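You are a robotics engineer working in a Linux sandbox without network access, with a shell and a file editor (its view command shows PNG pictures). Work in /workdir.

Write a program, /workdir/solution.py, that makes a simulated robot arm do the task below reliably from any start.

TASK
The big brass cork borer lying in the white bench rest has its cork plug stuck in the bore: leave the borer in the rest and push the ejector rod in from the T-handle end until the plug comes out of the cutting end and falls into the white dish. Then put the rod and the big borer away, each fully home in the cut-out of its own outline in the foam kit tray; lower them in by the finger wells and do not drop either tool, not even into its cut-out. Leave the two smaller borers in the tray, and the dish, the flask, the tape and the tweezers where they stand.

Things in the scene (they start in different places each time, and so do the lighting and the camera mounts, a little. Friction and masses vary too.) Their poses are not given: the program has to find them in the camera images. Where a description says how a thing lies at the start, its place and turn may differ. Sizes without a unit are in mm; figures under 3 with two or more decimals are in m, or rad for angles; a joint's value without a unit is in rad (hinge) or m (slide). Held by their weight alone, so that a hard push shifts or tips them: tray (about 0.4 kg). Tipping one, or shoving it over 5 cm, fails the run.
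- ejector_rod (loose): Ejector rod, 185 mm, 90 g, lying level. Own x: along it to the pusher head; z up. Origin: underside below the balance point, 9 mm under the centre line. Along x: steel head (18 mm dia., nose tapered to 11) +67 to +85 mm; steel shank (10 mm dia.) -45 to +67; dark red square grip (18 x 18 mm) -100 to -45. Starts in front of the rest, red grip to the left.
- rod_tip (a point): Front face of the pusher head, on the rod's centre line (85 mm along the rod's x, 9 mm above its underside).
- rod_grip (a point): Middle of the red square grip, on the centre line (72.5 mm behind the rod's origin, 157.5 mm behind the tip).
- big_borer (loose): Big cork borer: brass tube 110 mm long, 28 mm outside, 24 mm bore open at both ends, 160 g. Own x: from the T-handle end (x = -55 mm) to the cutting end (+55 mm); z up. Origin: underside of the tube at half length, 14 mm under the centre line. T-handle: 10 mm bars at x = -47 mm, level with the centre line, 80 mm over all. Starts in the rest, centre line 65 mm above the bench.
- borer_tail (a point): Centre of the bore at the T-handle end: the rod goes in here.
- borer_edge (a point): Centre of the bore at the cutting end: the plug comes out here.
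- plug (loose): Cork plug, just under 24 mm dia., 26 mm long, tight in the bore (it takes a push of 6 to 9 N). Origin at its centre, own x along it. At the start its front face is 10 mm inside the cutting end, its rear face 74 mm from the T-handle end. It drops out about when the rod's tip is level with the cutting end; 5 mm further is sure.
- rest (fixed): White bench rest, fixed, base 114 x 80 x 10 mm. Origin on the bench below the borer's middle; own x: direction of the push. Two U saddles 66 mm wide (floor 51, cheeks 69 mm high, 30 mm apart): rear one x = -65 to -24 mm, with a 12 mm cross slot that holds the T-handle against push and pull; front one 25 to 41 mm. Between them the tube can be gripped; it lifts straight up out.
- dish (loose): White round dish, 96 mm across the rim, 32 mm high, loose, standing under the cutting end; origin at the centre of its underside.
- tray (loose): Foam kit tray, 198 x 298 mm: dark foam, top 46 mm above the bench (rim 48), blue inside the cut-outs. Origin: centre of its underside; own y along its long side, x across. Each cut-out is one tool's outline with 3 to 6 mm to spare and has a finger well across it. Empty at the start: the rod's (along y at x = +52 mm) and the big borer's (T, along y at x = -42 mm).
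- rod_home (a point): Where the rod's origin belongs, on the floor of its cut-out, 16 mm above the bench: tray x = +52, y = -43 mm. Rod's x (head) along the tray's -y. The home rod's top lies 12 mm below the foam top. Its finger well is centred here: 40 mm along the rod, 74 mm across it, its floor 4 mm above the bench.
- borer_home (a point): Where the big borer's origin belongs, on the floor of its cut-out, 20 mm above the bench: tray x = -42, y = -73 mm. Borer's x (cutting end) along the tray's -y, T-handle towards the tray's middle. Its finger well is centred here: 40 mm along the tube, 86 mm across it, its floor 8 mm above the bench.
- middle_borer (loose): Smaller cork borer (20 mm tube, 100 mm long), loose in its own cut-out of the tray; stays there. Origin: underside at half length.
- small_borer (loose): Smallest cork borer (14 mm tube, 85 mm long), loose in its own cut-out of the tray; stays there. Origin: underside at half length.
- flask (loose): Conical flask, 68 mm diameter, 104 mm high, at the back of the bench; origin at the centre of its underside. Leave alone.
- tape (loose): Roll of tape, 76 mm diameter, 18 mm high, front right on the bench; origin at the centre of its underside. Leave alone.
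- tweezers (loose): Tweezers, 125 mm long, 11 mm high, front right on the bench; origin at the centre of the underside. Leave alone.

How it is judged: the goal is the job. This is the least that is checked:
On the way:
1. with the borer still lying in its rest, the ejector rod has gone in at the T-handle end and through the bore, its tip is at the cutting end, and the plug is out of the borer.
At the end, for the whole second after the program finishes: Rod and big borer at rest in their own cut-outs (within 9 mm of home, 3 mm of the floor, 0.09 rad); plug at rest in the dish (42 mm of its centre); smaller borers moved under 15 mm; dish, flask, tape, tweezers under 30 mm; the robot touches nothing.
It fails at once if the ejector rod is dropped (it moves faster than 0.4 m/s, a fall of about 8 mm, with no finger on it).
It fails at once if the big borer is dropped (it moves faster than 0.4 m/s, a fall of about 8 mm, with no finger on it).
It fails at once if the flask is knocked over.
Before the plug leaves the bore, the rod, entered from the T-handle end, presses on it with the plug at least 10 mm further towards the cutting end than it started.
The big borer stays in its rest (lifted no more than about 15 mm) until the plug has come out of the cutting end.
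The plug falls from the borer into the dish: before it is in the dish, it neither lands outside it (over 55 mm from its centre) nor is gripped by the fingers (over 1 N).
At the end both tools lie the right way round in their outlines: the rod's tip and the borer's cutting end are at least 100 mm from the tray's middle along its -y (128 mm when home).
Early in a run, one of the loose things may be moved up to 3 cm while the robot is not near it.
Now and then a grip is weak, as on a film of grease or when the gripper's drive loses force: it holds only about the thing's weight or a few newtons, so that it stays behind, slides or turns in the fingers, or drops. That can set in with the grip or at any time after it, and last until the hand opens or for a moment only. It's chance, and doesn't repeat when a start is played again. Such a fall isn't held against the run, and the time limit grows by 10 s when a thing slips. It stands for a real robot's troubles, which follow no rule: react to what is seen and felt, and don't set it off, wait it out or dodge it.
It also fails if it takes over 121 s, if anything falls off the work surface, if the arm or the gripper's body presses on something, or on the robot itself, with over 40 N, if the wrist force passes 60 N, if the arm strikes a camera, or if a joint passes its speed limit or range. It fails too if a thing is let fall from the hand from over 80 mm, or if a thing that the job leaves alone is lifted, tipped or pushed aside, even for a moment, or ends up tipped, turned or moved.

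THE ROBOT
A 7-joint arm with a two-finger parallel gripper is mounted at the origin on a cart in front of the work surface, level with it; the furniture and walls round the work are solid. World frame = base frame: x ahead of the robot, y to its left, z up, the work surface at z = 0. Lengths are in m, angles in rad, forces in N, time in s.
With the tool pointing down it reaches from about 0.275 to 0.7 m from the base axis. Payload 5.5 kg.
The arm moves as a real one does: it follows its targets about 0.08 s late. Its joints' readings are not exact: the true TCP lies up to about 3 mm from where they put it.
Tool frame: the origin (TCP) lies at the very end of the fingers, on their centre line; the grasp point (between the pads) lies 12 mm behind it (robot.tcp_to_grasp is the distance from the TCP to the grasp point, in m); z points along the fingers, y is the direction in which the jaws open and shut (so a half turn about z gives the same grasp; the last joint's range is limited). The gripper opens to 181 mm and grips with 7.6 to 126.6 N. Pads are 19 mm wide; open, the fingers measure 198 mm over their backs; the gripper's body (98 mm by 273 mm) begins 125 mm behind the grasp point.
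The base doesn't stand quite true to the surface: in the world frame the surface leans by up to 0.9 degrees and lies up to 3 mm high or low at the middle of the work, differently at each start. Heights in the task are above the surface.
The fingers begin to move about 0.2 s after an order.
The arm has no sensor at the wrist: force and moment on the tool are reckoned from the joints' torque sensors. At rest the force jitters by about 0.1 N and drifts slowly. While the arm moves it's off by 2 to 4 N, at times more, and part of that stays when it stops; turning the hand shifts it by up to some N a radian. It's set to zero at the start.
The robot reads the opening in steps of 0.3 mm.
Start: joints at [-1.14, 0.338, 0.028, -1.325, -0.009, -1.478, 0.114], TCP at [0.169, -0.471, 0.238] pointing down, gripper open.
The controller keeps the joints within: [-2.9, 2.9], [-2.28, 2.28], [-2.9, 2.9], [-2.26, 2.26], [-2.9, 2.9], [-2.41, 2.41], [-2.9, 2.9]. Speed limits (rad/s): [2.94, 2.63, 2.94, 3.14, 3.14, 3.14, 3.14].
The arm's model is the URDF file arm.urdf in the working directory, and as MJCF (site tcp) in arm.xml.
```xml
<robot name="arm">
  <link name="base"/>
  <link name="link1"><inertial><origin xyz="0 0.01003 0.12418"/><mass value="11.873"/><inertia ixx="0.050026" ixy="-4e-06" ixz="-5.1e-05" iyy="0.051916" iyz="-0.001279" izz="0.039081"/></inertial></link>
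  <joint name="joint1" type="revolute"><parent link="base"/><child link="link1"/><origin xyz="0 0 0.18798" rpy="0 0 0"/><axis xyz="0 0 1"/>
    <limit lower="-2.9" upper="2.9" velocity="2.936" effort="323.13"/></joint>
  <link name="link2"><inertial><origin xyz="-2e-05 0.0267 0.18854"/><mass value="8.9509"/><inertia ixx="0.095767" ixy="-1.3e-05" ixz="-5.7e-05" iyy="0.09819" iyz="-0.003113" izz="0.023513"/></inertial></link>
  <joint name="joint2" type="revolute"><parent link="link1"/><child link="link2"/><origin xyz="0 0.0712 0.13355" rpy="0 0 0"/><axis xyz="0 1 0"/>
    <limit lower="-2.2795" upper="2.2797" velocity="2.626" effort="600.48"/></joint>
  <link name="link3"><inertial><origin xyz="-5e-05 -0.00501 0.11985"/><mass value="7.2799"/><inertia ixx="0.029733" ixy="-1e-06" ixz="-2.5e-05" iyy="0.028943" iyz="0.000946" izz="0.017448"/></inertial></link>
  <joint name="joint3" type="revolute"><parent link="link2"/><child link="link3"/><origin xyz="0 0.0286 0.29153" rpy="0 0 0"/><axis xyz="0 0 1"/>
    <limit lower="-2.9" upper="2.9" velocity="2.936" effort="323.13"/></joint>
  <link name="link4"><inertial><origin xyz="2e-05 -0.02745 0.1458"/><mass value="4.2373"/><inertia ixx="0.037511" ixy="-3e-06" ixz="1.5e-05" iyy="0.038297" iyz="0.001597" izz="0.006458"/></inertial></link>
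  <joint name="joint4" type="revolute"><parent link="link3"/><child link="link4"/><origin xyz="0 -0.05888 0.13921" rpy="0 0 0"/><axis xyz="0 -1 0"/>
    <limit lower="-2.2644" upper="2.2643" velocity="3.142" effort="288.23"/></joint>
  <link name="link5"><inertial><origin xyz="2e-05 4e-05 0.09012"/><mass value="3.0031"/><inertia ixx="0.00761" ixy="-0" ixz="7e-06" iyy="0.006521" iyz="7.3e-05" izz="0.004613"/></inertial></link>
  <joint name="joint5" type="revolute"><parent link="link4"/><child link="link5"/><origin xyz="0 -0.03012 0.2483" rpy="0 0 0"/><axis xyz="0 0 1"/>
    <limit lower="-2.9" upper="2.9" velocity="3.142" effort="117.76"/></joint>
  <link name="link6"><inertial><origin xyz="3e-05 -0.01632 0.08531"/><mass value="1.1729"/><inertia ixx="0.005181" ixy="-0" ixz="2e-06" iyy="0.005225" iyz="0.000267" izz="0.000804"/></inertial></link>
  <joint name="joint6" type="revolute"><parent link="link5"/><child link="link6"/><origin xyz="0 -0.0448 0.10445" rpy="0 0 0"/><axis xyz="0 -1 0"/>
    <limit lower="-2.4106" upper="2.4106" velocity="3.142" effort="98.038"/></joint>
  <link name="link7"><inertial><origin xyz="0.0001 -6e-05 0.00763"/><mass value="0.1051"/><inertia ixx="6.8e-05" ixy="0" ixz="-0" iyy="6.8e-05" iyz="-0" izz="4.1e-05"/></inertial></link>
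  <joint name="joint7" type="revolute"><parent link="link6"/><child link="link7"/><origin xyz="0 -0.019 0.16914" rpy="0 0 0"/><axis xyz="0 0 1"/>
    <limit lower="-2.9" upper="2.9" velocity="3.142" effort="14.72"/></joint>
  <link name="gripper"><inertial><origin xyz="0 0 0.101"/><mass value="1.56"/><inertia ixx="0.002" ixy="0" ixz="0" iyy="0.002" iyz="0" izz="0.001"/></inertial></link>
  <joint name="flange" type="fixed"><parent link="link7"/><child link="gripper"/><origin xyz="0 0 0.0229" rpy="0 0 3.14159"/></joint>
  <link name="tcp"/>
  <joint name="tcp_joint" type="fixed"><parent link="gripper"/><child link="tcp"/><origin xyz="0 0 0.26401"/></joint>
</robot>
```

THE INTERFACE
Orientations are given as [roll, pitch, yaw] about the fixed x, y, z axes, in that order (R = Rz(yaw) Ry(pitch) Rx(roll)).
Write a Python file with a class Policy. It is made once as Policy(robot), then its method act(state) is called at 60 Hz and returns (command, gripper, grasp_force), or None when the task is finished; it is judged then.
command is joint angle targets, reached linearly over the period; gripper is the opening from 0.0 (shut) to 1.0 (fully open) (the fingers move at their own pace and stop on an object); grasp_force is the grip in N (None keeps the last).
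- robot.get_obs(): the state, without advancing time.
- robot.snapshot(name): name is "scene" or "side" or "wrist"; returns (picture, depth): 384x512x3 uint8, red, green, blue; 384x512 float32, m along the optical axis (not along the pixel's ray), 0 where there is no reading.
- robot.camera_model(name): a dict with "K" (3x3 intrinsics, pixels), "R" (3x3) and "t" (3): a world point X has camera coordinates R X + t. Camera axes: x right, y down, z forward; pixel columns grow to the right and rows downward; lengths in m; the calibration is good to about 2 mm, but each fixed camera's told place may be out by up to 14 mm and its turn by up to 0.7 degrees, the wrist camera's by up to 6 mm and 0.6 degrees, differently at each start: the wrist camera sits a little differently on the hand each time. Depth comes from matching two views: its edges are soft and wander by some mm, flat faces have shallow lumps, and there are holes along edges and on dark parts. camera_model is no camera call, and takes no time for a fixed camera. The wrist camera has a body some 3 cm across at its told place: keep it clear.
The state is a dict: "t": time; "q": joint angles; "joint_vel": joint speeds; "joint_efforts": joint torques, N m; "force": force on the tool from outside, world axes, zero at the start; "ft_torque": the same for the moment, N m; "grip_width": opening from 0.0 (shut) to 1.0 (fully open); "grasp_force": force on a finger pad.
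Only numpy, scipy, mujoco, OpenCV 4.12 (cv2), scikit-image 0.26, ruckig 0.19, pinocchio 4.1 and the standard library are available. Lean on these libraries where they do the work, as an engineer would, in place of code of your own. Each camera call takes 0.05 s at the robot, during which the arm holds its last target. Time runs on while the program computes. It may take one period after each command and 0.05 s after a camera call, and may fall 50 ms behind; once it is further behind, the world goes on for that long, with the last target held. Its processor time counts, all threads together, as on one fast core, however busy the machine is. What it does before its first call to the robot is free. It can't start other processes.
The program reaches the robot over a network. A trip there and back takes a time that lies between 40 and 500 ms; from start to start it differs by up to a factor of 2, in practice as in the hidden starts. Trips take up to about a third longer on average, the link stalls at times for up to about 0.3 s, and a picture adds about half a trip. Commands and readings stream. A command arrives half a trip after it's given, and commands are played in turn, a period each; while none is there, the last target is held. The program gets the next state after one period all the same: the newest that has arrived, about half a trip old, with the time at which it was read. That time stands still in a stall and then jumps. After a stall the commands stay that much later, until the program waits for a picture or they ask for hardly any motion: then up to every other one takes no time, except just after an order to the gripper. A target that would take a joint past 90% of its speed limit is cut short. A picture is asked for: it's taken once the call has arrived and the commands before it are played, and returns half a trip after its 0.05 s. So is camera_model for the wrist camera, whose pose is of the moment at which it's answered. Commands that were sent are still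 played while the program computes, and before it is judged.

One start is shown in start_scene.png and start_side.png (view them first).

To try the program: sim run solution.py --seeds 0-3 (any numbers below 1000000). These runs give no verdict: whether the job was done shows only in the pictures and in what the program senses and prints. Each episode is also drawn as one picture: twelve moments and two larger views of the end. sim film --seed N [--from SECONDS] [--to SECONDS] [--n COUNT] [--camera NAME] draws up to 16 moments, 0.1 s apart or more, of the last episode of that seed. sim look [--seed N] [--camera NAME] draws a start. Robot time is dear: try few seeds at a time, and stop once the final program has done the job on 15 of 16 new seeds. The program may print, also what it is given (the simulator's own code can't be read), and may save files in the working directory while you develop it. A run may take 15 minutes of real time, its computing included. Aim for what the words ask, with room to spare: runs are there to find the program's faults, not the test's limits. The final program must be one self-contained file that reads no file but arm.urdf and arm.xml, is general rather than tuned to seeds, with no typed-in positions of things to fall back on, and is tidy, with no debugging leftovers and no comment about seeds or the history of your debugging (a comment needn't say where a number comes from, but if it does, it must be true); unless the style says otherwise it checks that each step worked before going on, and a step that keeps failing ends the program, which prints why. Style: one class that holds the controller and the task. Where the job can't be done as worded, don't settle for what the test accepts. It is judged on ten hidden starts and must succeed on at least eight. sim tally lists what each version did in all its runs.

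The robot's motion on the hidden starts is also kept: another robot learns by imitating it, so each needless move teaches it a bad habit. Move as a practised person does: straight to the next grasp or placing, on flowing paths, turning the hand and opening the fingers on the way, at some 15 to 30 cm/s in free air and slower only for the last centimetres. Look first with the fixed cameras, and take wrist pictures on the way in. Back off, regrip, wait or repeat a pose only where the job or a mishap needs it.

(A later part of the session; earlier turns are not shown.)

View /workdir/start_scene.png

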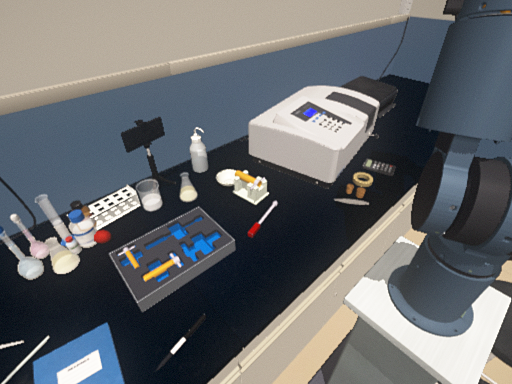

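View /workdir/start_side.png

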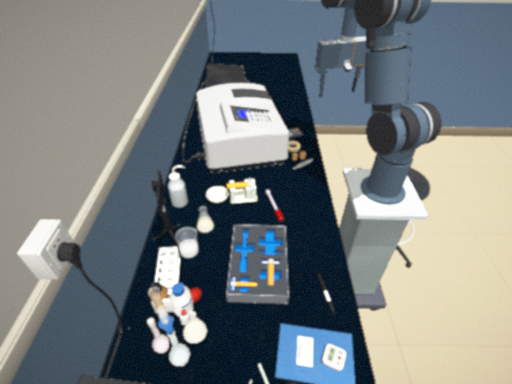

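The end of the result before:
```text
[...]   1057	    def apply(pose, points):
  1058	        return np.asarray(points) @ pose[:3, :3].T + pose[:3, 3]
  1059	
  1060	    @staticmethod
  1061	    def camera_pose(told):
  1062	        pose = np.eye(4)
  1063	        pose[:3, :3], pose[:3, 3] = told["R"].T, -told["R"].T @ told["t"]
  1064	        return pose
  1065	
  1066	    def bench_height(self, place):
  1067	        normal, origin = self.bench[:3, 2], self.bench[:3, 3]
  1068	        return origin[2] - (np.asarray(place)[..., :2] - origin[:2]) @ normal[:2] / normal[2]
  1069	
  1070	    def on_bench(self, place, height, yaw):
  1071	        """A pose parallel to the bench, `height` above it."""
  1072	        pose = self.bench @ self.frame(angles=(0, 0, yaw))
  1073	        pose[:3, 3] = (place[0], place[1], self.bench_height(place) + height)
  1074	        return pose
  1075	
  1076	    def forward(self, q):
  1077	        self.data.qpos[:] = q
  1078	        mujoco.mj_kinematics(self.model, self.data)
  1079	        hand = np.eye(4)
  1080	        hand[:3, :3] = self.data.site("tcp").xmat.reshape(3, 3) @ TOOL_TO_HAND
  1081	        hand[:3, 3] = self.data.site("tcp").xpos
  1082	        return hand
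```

```bash
cd /workdir && sed -n 712,864p solution.py; cat dev/fault.py dev/final_look.py dev/mk.py; sim tally | tail -30
```

```text
    # ---------------------------------------------------------------- cameras

    def calibrate(self):
        """Find how the wrist camera sits on the hand from the open fingers and the body."""
        told = self.robot.camera_model("wrist")
        self.wrist_k = told["K"]
        self.mount = np.linalg.inv(self.hand) @ self.camera_pose(told)
        view = self.wrist_view()
        seen = self.apply(np.linalg.inv(view.hand), view.points[view.depth > 0])
        x, y, z = seen.T
        body = seen[(z > BODY_EDGE + 0.012) & (abs(x - BODY_FRONT) < 0.01)][::11]
        fingers = seen[(z > 0.02) & (z < 0.055) & (abs(abs(y) - JAW_SPAN / 2) < 0.018)]
        if len(body) < 50 or len(fingers) < 100:
            raise RuntimeError("the wrist camera doesn't see the hand")
        edge = self.edges([(BODY_FRONT, s, BODY_EDGE) for s in np.linspace(-0.075, 0.035, 300)],
                          (0, 1, 0), (0, 0, -1), GREY)
        hand = self.frame((np.median(body[:, 0]) - BODY_FRONT, 0, 0))
        for tolerance in (0.004, 0.002, 0.001, 0.001, 0.0007, 0.0007, 0.0007, 0.0007):
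            b, f = (self.apply(np.linalg.inv(hand), p) for p in (body, fingers))
            off_front, off_pad = f[:, 0] - FINGER_FRONT, abs(f[:, 1]) - JAW_SPAN / 2
            on_pad = -off_pad > off_front
            normals = np.where(on_pad[:, None], np.outer(np.sign(f[:, 1]), (0, 1, 0)), (1, 0, 0))
            rows = [(b, np.tile((1, 0, 0), (len(b), 1)), b[:, 0] - BODY_FRONT),
                    (f, normals, np.where(on_pad, off_pad, off_front))]
            rows.append(self.match_edges(view, view.hand @ hand, edge, max(tolerance, 0.001)))
            # The hand shows too little of the camera's roll, so that stays as told.
            hand = self.improve(hand, rows, tolerance, np.eye(4), (0.02, 0.02, 0.02, 1e-4, 0.02, 0.02))
        self.mount = np.linalg.inv(hand) @ self.mount

    def wrist_view(self):
        picture, depth = self.robot.snapshot("wrist")
        self.state = self.robot.get_obs()
        hand = self.forward(self.state["q"] - PICTURE_AGE * self.state["joint_vel"])
        view = self.make_view(picture, depth, self.wrist_k, hand @ self.mount)
        view.hand = hand
        return view

    def fixed_view(self, name):
        """A fixed camera's view, with the camera turned and shifted so that the bench fits."""
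        told = self.robot.camera_model(name)
        view = self.make_view(*self.robot.snapshot(name), told["K"], self.camera_pose(told))
        x, y = view.points[..., 0], view.points[..., 1]
        bench = self.find_bench(view, (x > 0.275) & (np.hypot(x, y) < 0.8), 0.003)
        correction = self.frame((0, 0, self.bench_height(bench[:2, 3]))) \
            @ self.frame((*bench[:2, 3], 0)) @ np.linalg.inv(bench)
        view.camera = correction @ view.camera
        view.points = self.apply(correction, view.points)
        return view

    def make_view(self, picture, depth, k, camera):
        rows, columns = np.indices(depth.shape, dtype=np.float32)
        local = np.dstack([(columns - k[0, 2]) / k[0, 0] * depth,
                           (rows - k[1, 2]) / k[1, 1] * depth, depth])
        nearest = cv2.erode(np.where(depth > 0, depth, np.float32(9)), np.ones((5, 5), np.uint8))
        return SimpleNamespace(rgb=cv2.GaussianBlur(picture.astype(np.float32), (0, 0), 0.6),
                               depth=depth, smooth=cv2.medianBlur(depth, 3), nearest=nearest,
                               k=k, camera=camera, points=self.apply(camera, local))

    def project(self, view, points):
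        """Pixels and depths of world points, and whether they are in the picture."""
        local = self.apply(np.linalg.inv(view.camera), points)
        pixels = (local @ view.k.T)[..., :2] / np.maximum(local[..., 2:], 1e-3)
        inside = np.all((pixels > 2) & (pixels < np.subtract(PICTURE, 3)), axis=-1)
        return pixels, local[..., 2], inside

    @staticmethod
    def sample(image, pixels, how=cv2.INTER_NEAREST):
        grid = pixels.reshape(len(pixels), -1, 2).astype(np.float32)
        return cv2.remap(image, grid, None, how).reshape(pixels.shape[:-1] + image.shape[2:])

    # ---------------------------------------------------------------- rough detection

    def find_bench(self, view, where=True, noise=0.001):
        """A frame on the bench plane in the middle of what is seen of it, if that is enough."""
        points = view.points[::4, ::4][((view.depth > 0) & where)[::4, ::4]]
        points = points[abs(points[:, 2]) < 0.035]
        if len(points) < 600:
            return self.bench
        middle = points[:, :2].mean(axis=0)
        terms = np.c_[points[:, :2] - middle, np.ones(len(points))]
        plane = np.array([0, 0, np.median(points[:, 2])])
        for scale in noise * np.array([8, 4, 3, 2, 2, 1.5, 1.5, 1, 1, 1]):
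            weighted = terms / (1 + ((points[:, 2] - terms @ plane) / scale) ** 2)[:, None] ** 2
            plane = np.linalg.solve(weighted.T @ terms, weighted.T @ points[:, 2])
        return self.frame((*middle, plane[2]), (plane[1], -plane[0], 0))

    @staticmethod
    def is_red(view):
        red, green, blue = np.moveaxis(view.rgb, -1, 0)
        return (red - np.maximum(green, blue) > 0.22 * red) & (red > 30) & (green - blue < 0.11 * red)

    def blobs(self, view, mask):
        """Patches of a colour near the bench: middle, long axis, length, width and area."""
        x, y, z = np.moveaxis(view.points, -1, 0)
        near = (view.depth > 0) & (z > -0.02) & (z < 0.15) & (x > 0.2) & (np.hypot(x, y) < 0.85)
        count, labels, stats, _ = cv2.connectedComponentsWithStats(mask.astype(np.uint8))
        for label in 1 + np.flatnonzero(stats[1:count, cv2.CC_STAT_AREA] > 20):
            patch = (labels == label) & near
            if patch.sum() < 15:
                continue
            points, depth = view.points[patch], view.depth[patch]
            points = points[abs(points[:, 2] - np.sort(points[:, 2])[len(points) // 2]) < 0.03]
            if len(points) < 10:
                continue
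            middle = points.mean(axis=0)
            spread, axes = np.linalg.eigh(np.cov(points.T))
            width, length = np.sqrt(12 * spread[1:])
            area = len(points) * (np.median(depth) / view.k[0, 0]) ** 2
            yield SimpleNamespace(middle=middle, axis=axes[:, 2], length=length, width=width, area=area)

    def guess_rod(self, view):
        """Rough poses of the rod: a red block, with a thin bright ridge leading off it."""
        red, is_red = view.rgb[..., 0].copy(), self.is_red(view)
        yaw, pitch = (a.ravel() for a in np.meshgrid(np.radians(np.arange(0, 360, 4)),
                                                     np.radians(np.arange(-30, 31, 5))))
        turns = Rotation.from_euler("xyz", np.c_[0 * yaw, pitch, yaw]).as_matrix()
        along, across = turns[:, None, :, 0], turns[:, None, :, 1]
        guesses = []
        for blob in self.blobs(view, is_red):
            if not (0.02 < blob.length < 0.1 and blob.area > 2e-4):
                continue
            grip = blob.middle - (0, 0, 0.007)
            pixels = self.project(view, grip + along * np.linspace(-0.024, 0.024, 7)[:, None])[0]
            on_grip = self.sample(is_red.astype(np.float32), pixels).mean(axis=1)
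            shank = grip + along * np.linspace(0.033, 0.15, 14)[:, None]
            pixels, depth, inside = self.project(view, shank)
            sides = [self.project(view, shank + s * across)[0] for s in (-0.013, 0.013)]
            seen = self.sample(view.smooth, pixels)
            brighter = self.sample(red, pixels) - np.maximum(*(self.sample(red, s) for s in sides))
            raised = np.minimum(*(self.sample(view.smooth, s) for s in sides)) - seen
            match = np.exp(-((depth - 0.004 - seen) / (0.003 + 0.04 * depth ** 2)) ** 2)
            on_shank = (inside * match * np.clip(np.maximum(brighter / 60, raised / 0.008), 0, 1)).mean(axis=1)
            score = on_shank + 0.5 * on_grip - 0.15 * abs(pitch)
            best = score.argmax()
            pose = self.frame(grip, (0, pitch[best], yaw[best])) @ self.frame((-ROD_GRIP, 0, 0))
            if on_shank[best] > 0.05:
                guesses.append((score[best], pose))
        return [pose for _, pose in sorted(guesses, key=lambda guess: -guess[0])]

    def guess_borer(self, view):
        """Rough poses of brass tubes, the largest first, each both ways round."""
        red, green, blue = np.moveaxis(view.rgb, -1, 0)
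        tubes = []
        for warmth in (0.25, 0.12):  # brass is pale when the picture is exposed for the dark bench
            is_brass = (green - blue > 0.6 * warmth * red) & (red - blue > warmth * red) & (red > 60)
            for blob in sorted(self.blobs(view, is_brass), key=lambda blob: -blob.area):
                new = all(np.linalg.norm(blob.middle - tube.middle) > 0.008 for tube in tubes)
                if new and 0.055 < blob.length < 0.135 and blob.width < 0.6 * blob.length:
                    tubes.append(blob)
        return [self.frame(tube.middle - (0, 0, 0.01), (0, -np.arcsin(z), np.arctan2(y, x)))
                @ self.frame((-BRASS_MIDDLE, 0, 0)) for tube in tubes for x, y, z in (tube.axis, -tube.axis)]

    def guess_tray(self, view, around, reach, yaws):
class Policy(Checked):
    def __init__(s,r):
        super().__init__(r);s.faults=list(FAULTS);s.loose=0;s.deep=0
    def act(s,st):
        r=super().act(st)
        if r is None: return r
        if s.held is not None and s.faults:
            T=s.forward(s.q)@s.held;kind,x=s.faults[0];go=False
            if kind in('push','pull') and s.in_hand is s.rod and s.in_rest(T):
                d=s.tip_depth(T);s.deep=max(s.deep,d);go=d>x if kind=='push' else (s.deep>.11 and d<x)
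            if kind==s.in_hand.name and s.held[0,3]<.03: go=s.apply(np.linalg.inv(s.tray.pose),T[:3,3])[1]>x and T[2,3]>.06
            if go: s.faults.pop(0);s.loose=18;s.say('INDUCED',kind,x)
        if s.loose: s.loose-=1;r=(r[0],(s.in_hand.width+.014)/JAW_SPAN,r[2])
        return r
class Checked(Logged):
    def task(s):
        yield from super().task()
        s.say('DONE')
        T=s.tray.pose@s.frame((0,-.0,.13),(0,0,-np.pi/2))
        yield from s.move([(T,.25)]);v=yield from s.look();Base.locate_tray(s,v)
        for tool in(s.rod,s.borer):
            Base.locate(s,v,tool);s.is_home(tool)
class Policy(Checked): pass
"""Builds dev/run.py: the solution plus logging (and optional extra test code)."""
import sys
s=open('solution.py').read().replace('class Policy:','class Base:')
s+='''
import pickle,time
np.set_printoptions(precision=1,suppress=True,linewidth=200)
class Rec:
    def __init__(s,r): s.r=r;s.V=[]
    def get_obs(s): return s.r.get_obs()
    def camera_model(s,n):
        c=s.r.camera_model(n);s.__dict__['cam_'+n]=c;return c
    def snapshot(s,n):
        p=s.r.snapshot(n);s.V.append(dict(name=n,pic=p,obs=s.r.get_obs(),cam=s.__dict__.get('cam_'+n)));return p
class Logged(Base):
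    def __init__(s,robot):
        s.log=[];s.fits=[];s.ev=[];s.file='dev/r_%d.pkl'%int(time.time()*1e5%1e11);s.saved=0
        super().__init__(Rec(robot));print(s.file)
    def say(s,*a): print('%.1f'%s.state['t'],*a);s.ev.append((len(s.log),s.state['t'],a))
    def six(s,T): return np.r_[T[:3,3],s.angles(T)]*1e3
    def save(s): pickle.dump(dict(V=s.robot.V,log=s.log,fits=s.fits,ev=s.ev,mount=s.mount,k=s.wrist_k,heights=s.heights),open(s.file,'wb'))
    def act(s,st):
        try: r=super().act(st)
        except Exception: s.save();raise
        if r is None: s.save();s.say('END')
        else: s.log.append((st,s.q,r))
        return r
    def fit(s,view,thing,guess,slack):
        T,q=super().fit(view,thing,guess,slack);n=getattr(thing,'name','tray' if thing is s.tray else 'rodpart')
        s.fits.append((len(s.robot.V)-1,n,T,q,guess));return T,q
    def wrist_view(s):
        v=super().wrist_view();s.save();return v
    def locate(s,view,tool,search=True):
        n=len(s.fits);ok=super().locate(view,tool,search);s.say('locate',tool.name,ok and s.six(tool.pose),[round(float(f[3]),2) for f in s.fits[n:]]);return ok
    def locate_tray(s,view):
        n=len(s.fits);super().locate_tray(view);s.say('tray',s.six(s.tray.pose),[round(float(f[3]),2) for f in s.fits[n:]])
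    def check_grip(s,view,tool,max_tilt):
        h=s.held;ok=super().check_grip(view,tool,max_tilt);s.say('grip',ok,s.six(h),s.six(np.linalg.inv(view.hand)@s.fits[-1][2]),'%.2f'%s.fits[-1][3]);return ok
    def check_slide(s,view):
        n=len(s.fits);ok=super().check_slide(view);s.say('slide',ok,s.six(s.held)[0].round(1),[round(float(f[3]),2) for f in s.fits[n:]]);return ok
    def is_home(s,tool):
        ok=super().is_home(tool);e=s.six(np.linalg.inv(s.tray.pose@tool.home)@tool.pose)
        if abs(e[:2]).max()<30: s.say('home',tool.name,ok,e)
        return ok
    def pick(s,*a):
        ok=yield from super().pick(*a);s.say('pick',a[0].name,ok,'w %.1f F %.1f roll %.2f'%(s.jaws()*1e3,s.state['grasp_force'],s.angles(s.hand)[0]));return ok
    def push(s):
        ok=yield from super().push();s.say('push',ok,s.held is not None and '%.1f'%(s.tip_depth(s.hand@s.held)*1e3),'lean %.2f'%s.lean);return ok
    def move(s,*a,**k):
        s.ev.append((len(s.log),s.state['t'],('move',)))
        ok=yield from super().move(*a,**k)
        if not ok: s.say('MOVE ABORTED','lost' if s.held is None else 'force',s.hand[:3,3]*1e3)
        return ok
'''
s+=open(sys.argv[1]).read() if len(sys.argv)>1 else 'class Policy(Logged): pass\n'
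open('dev/run.py','w').write(s)
version 1, dev/probe.py: 2 runs, on seeds 0-1; peak wrist force 0 N, highest fall 0 mm, largest shift of a thing to be left alone 0 mm
version 2, dev/survey.py: 3 runs, on seeds 4-6; peak wrist force 7 N, highest fall 0 mm, largest shift of a thing to be left alone 0 mm
version 3, dev/survey2.py: 2 runs, on seeds 7-8; peak wrist force 61 N, highest fall 0 mm, largest shift of a thing to be left alone 0 mm
version 4, dev/survey2.py: 2 runs, on seeds 7-8; peak wrist force 25 N, highest fall 0 mm, largest shift of a thing to be left alone 0 mm
version 5, dev/survey3.py: 1 runs, on seeds 9; peak wrist force 5 N, highest fall 0 mm, largest shift of a thing to be left alone 0 mm
version 6, dev/run.py: 1 runs, on seeds 0; peak wrist force 5 N, highest fall 20 mm, largest shift of a thing to be left alone 0 mm
version 7, dev/run.py: 4 runs, on seeds 4-7; peak wrist force 60 N, highest fall 25 mm, largest shift of a thing to be left alone 0 mm
version 8, dev/run.py: 3 runs, on seeds 4-6; peak wrist force 9 N, highest fall 25 mm, largest shift of a thing to be left alone 0 mm
version 9, dev/run.py: 6 runs, on seeds 10-15; peak wrist force 16 N, highest fall 26 mm, largest shift of a thing to be left alone 0 mm
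version 10, dev/run.py: 1 runs, on seeds 16; peak wrist force 5 N, highest fall 29 mm, largest shift of a thing to be left alone 0 mm
version 11, dev/run.py: 1 runs, on seeds 17; peak wrist force 16 N, highest fall 30 mm, largest shift of a thing to be left alone 0 mm
version 12, dev/run.py: 1 runs, on seeds 18; peak wrist force 4 N, highest fall 19 mm, largest shift of a thing to be left alone 0 mm
The program as it stands hasn't run.
```

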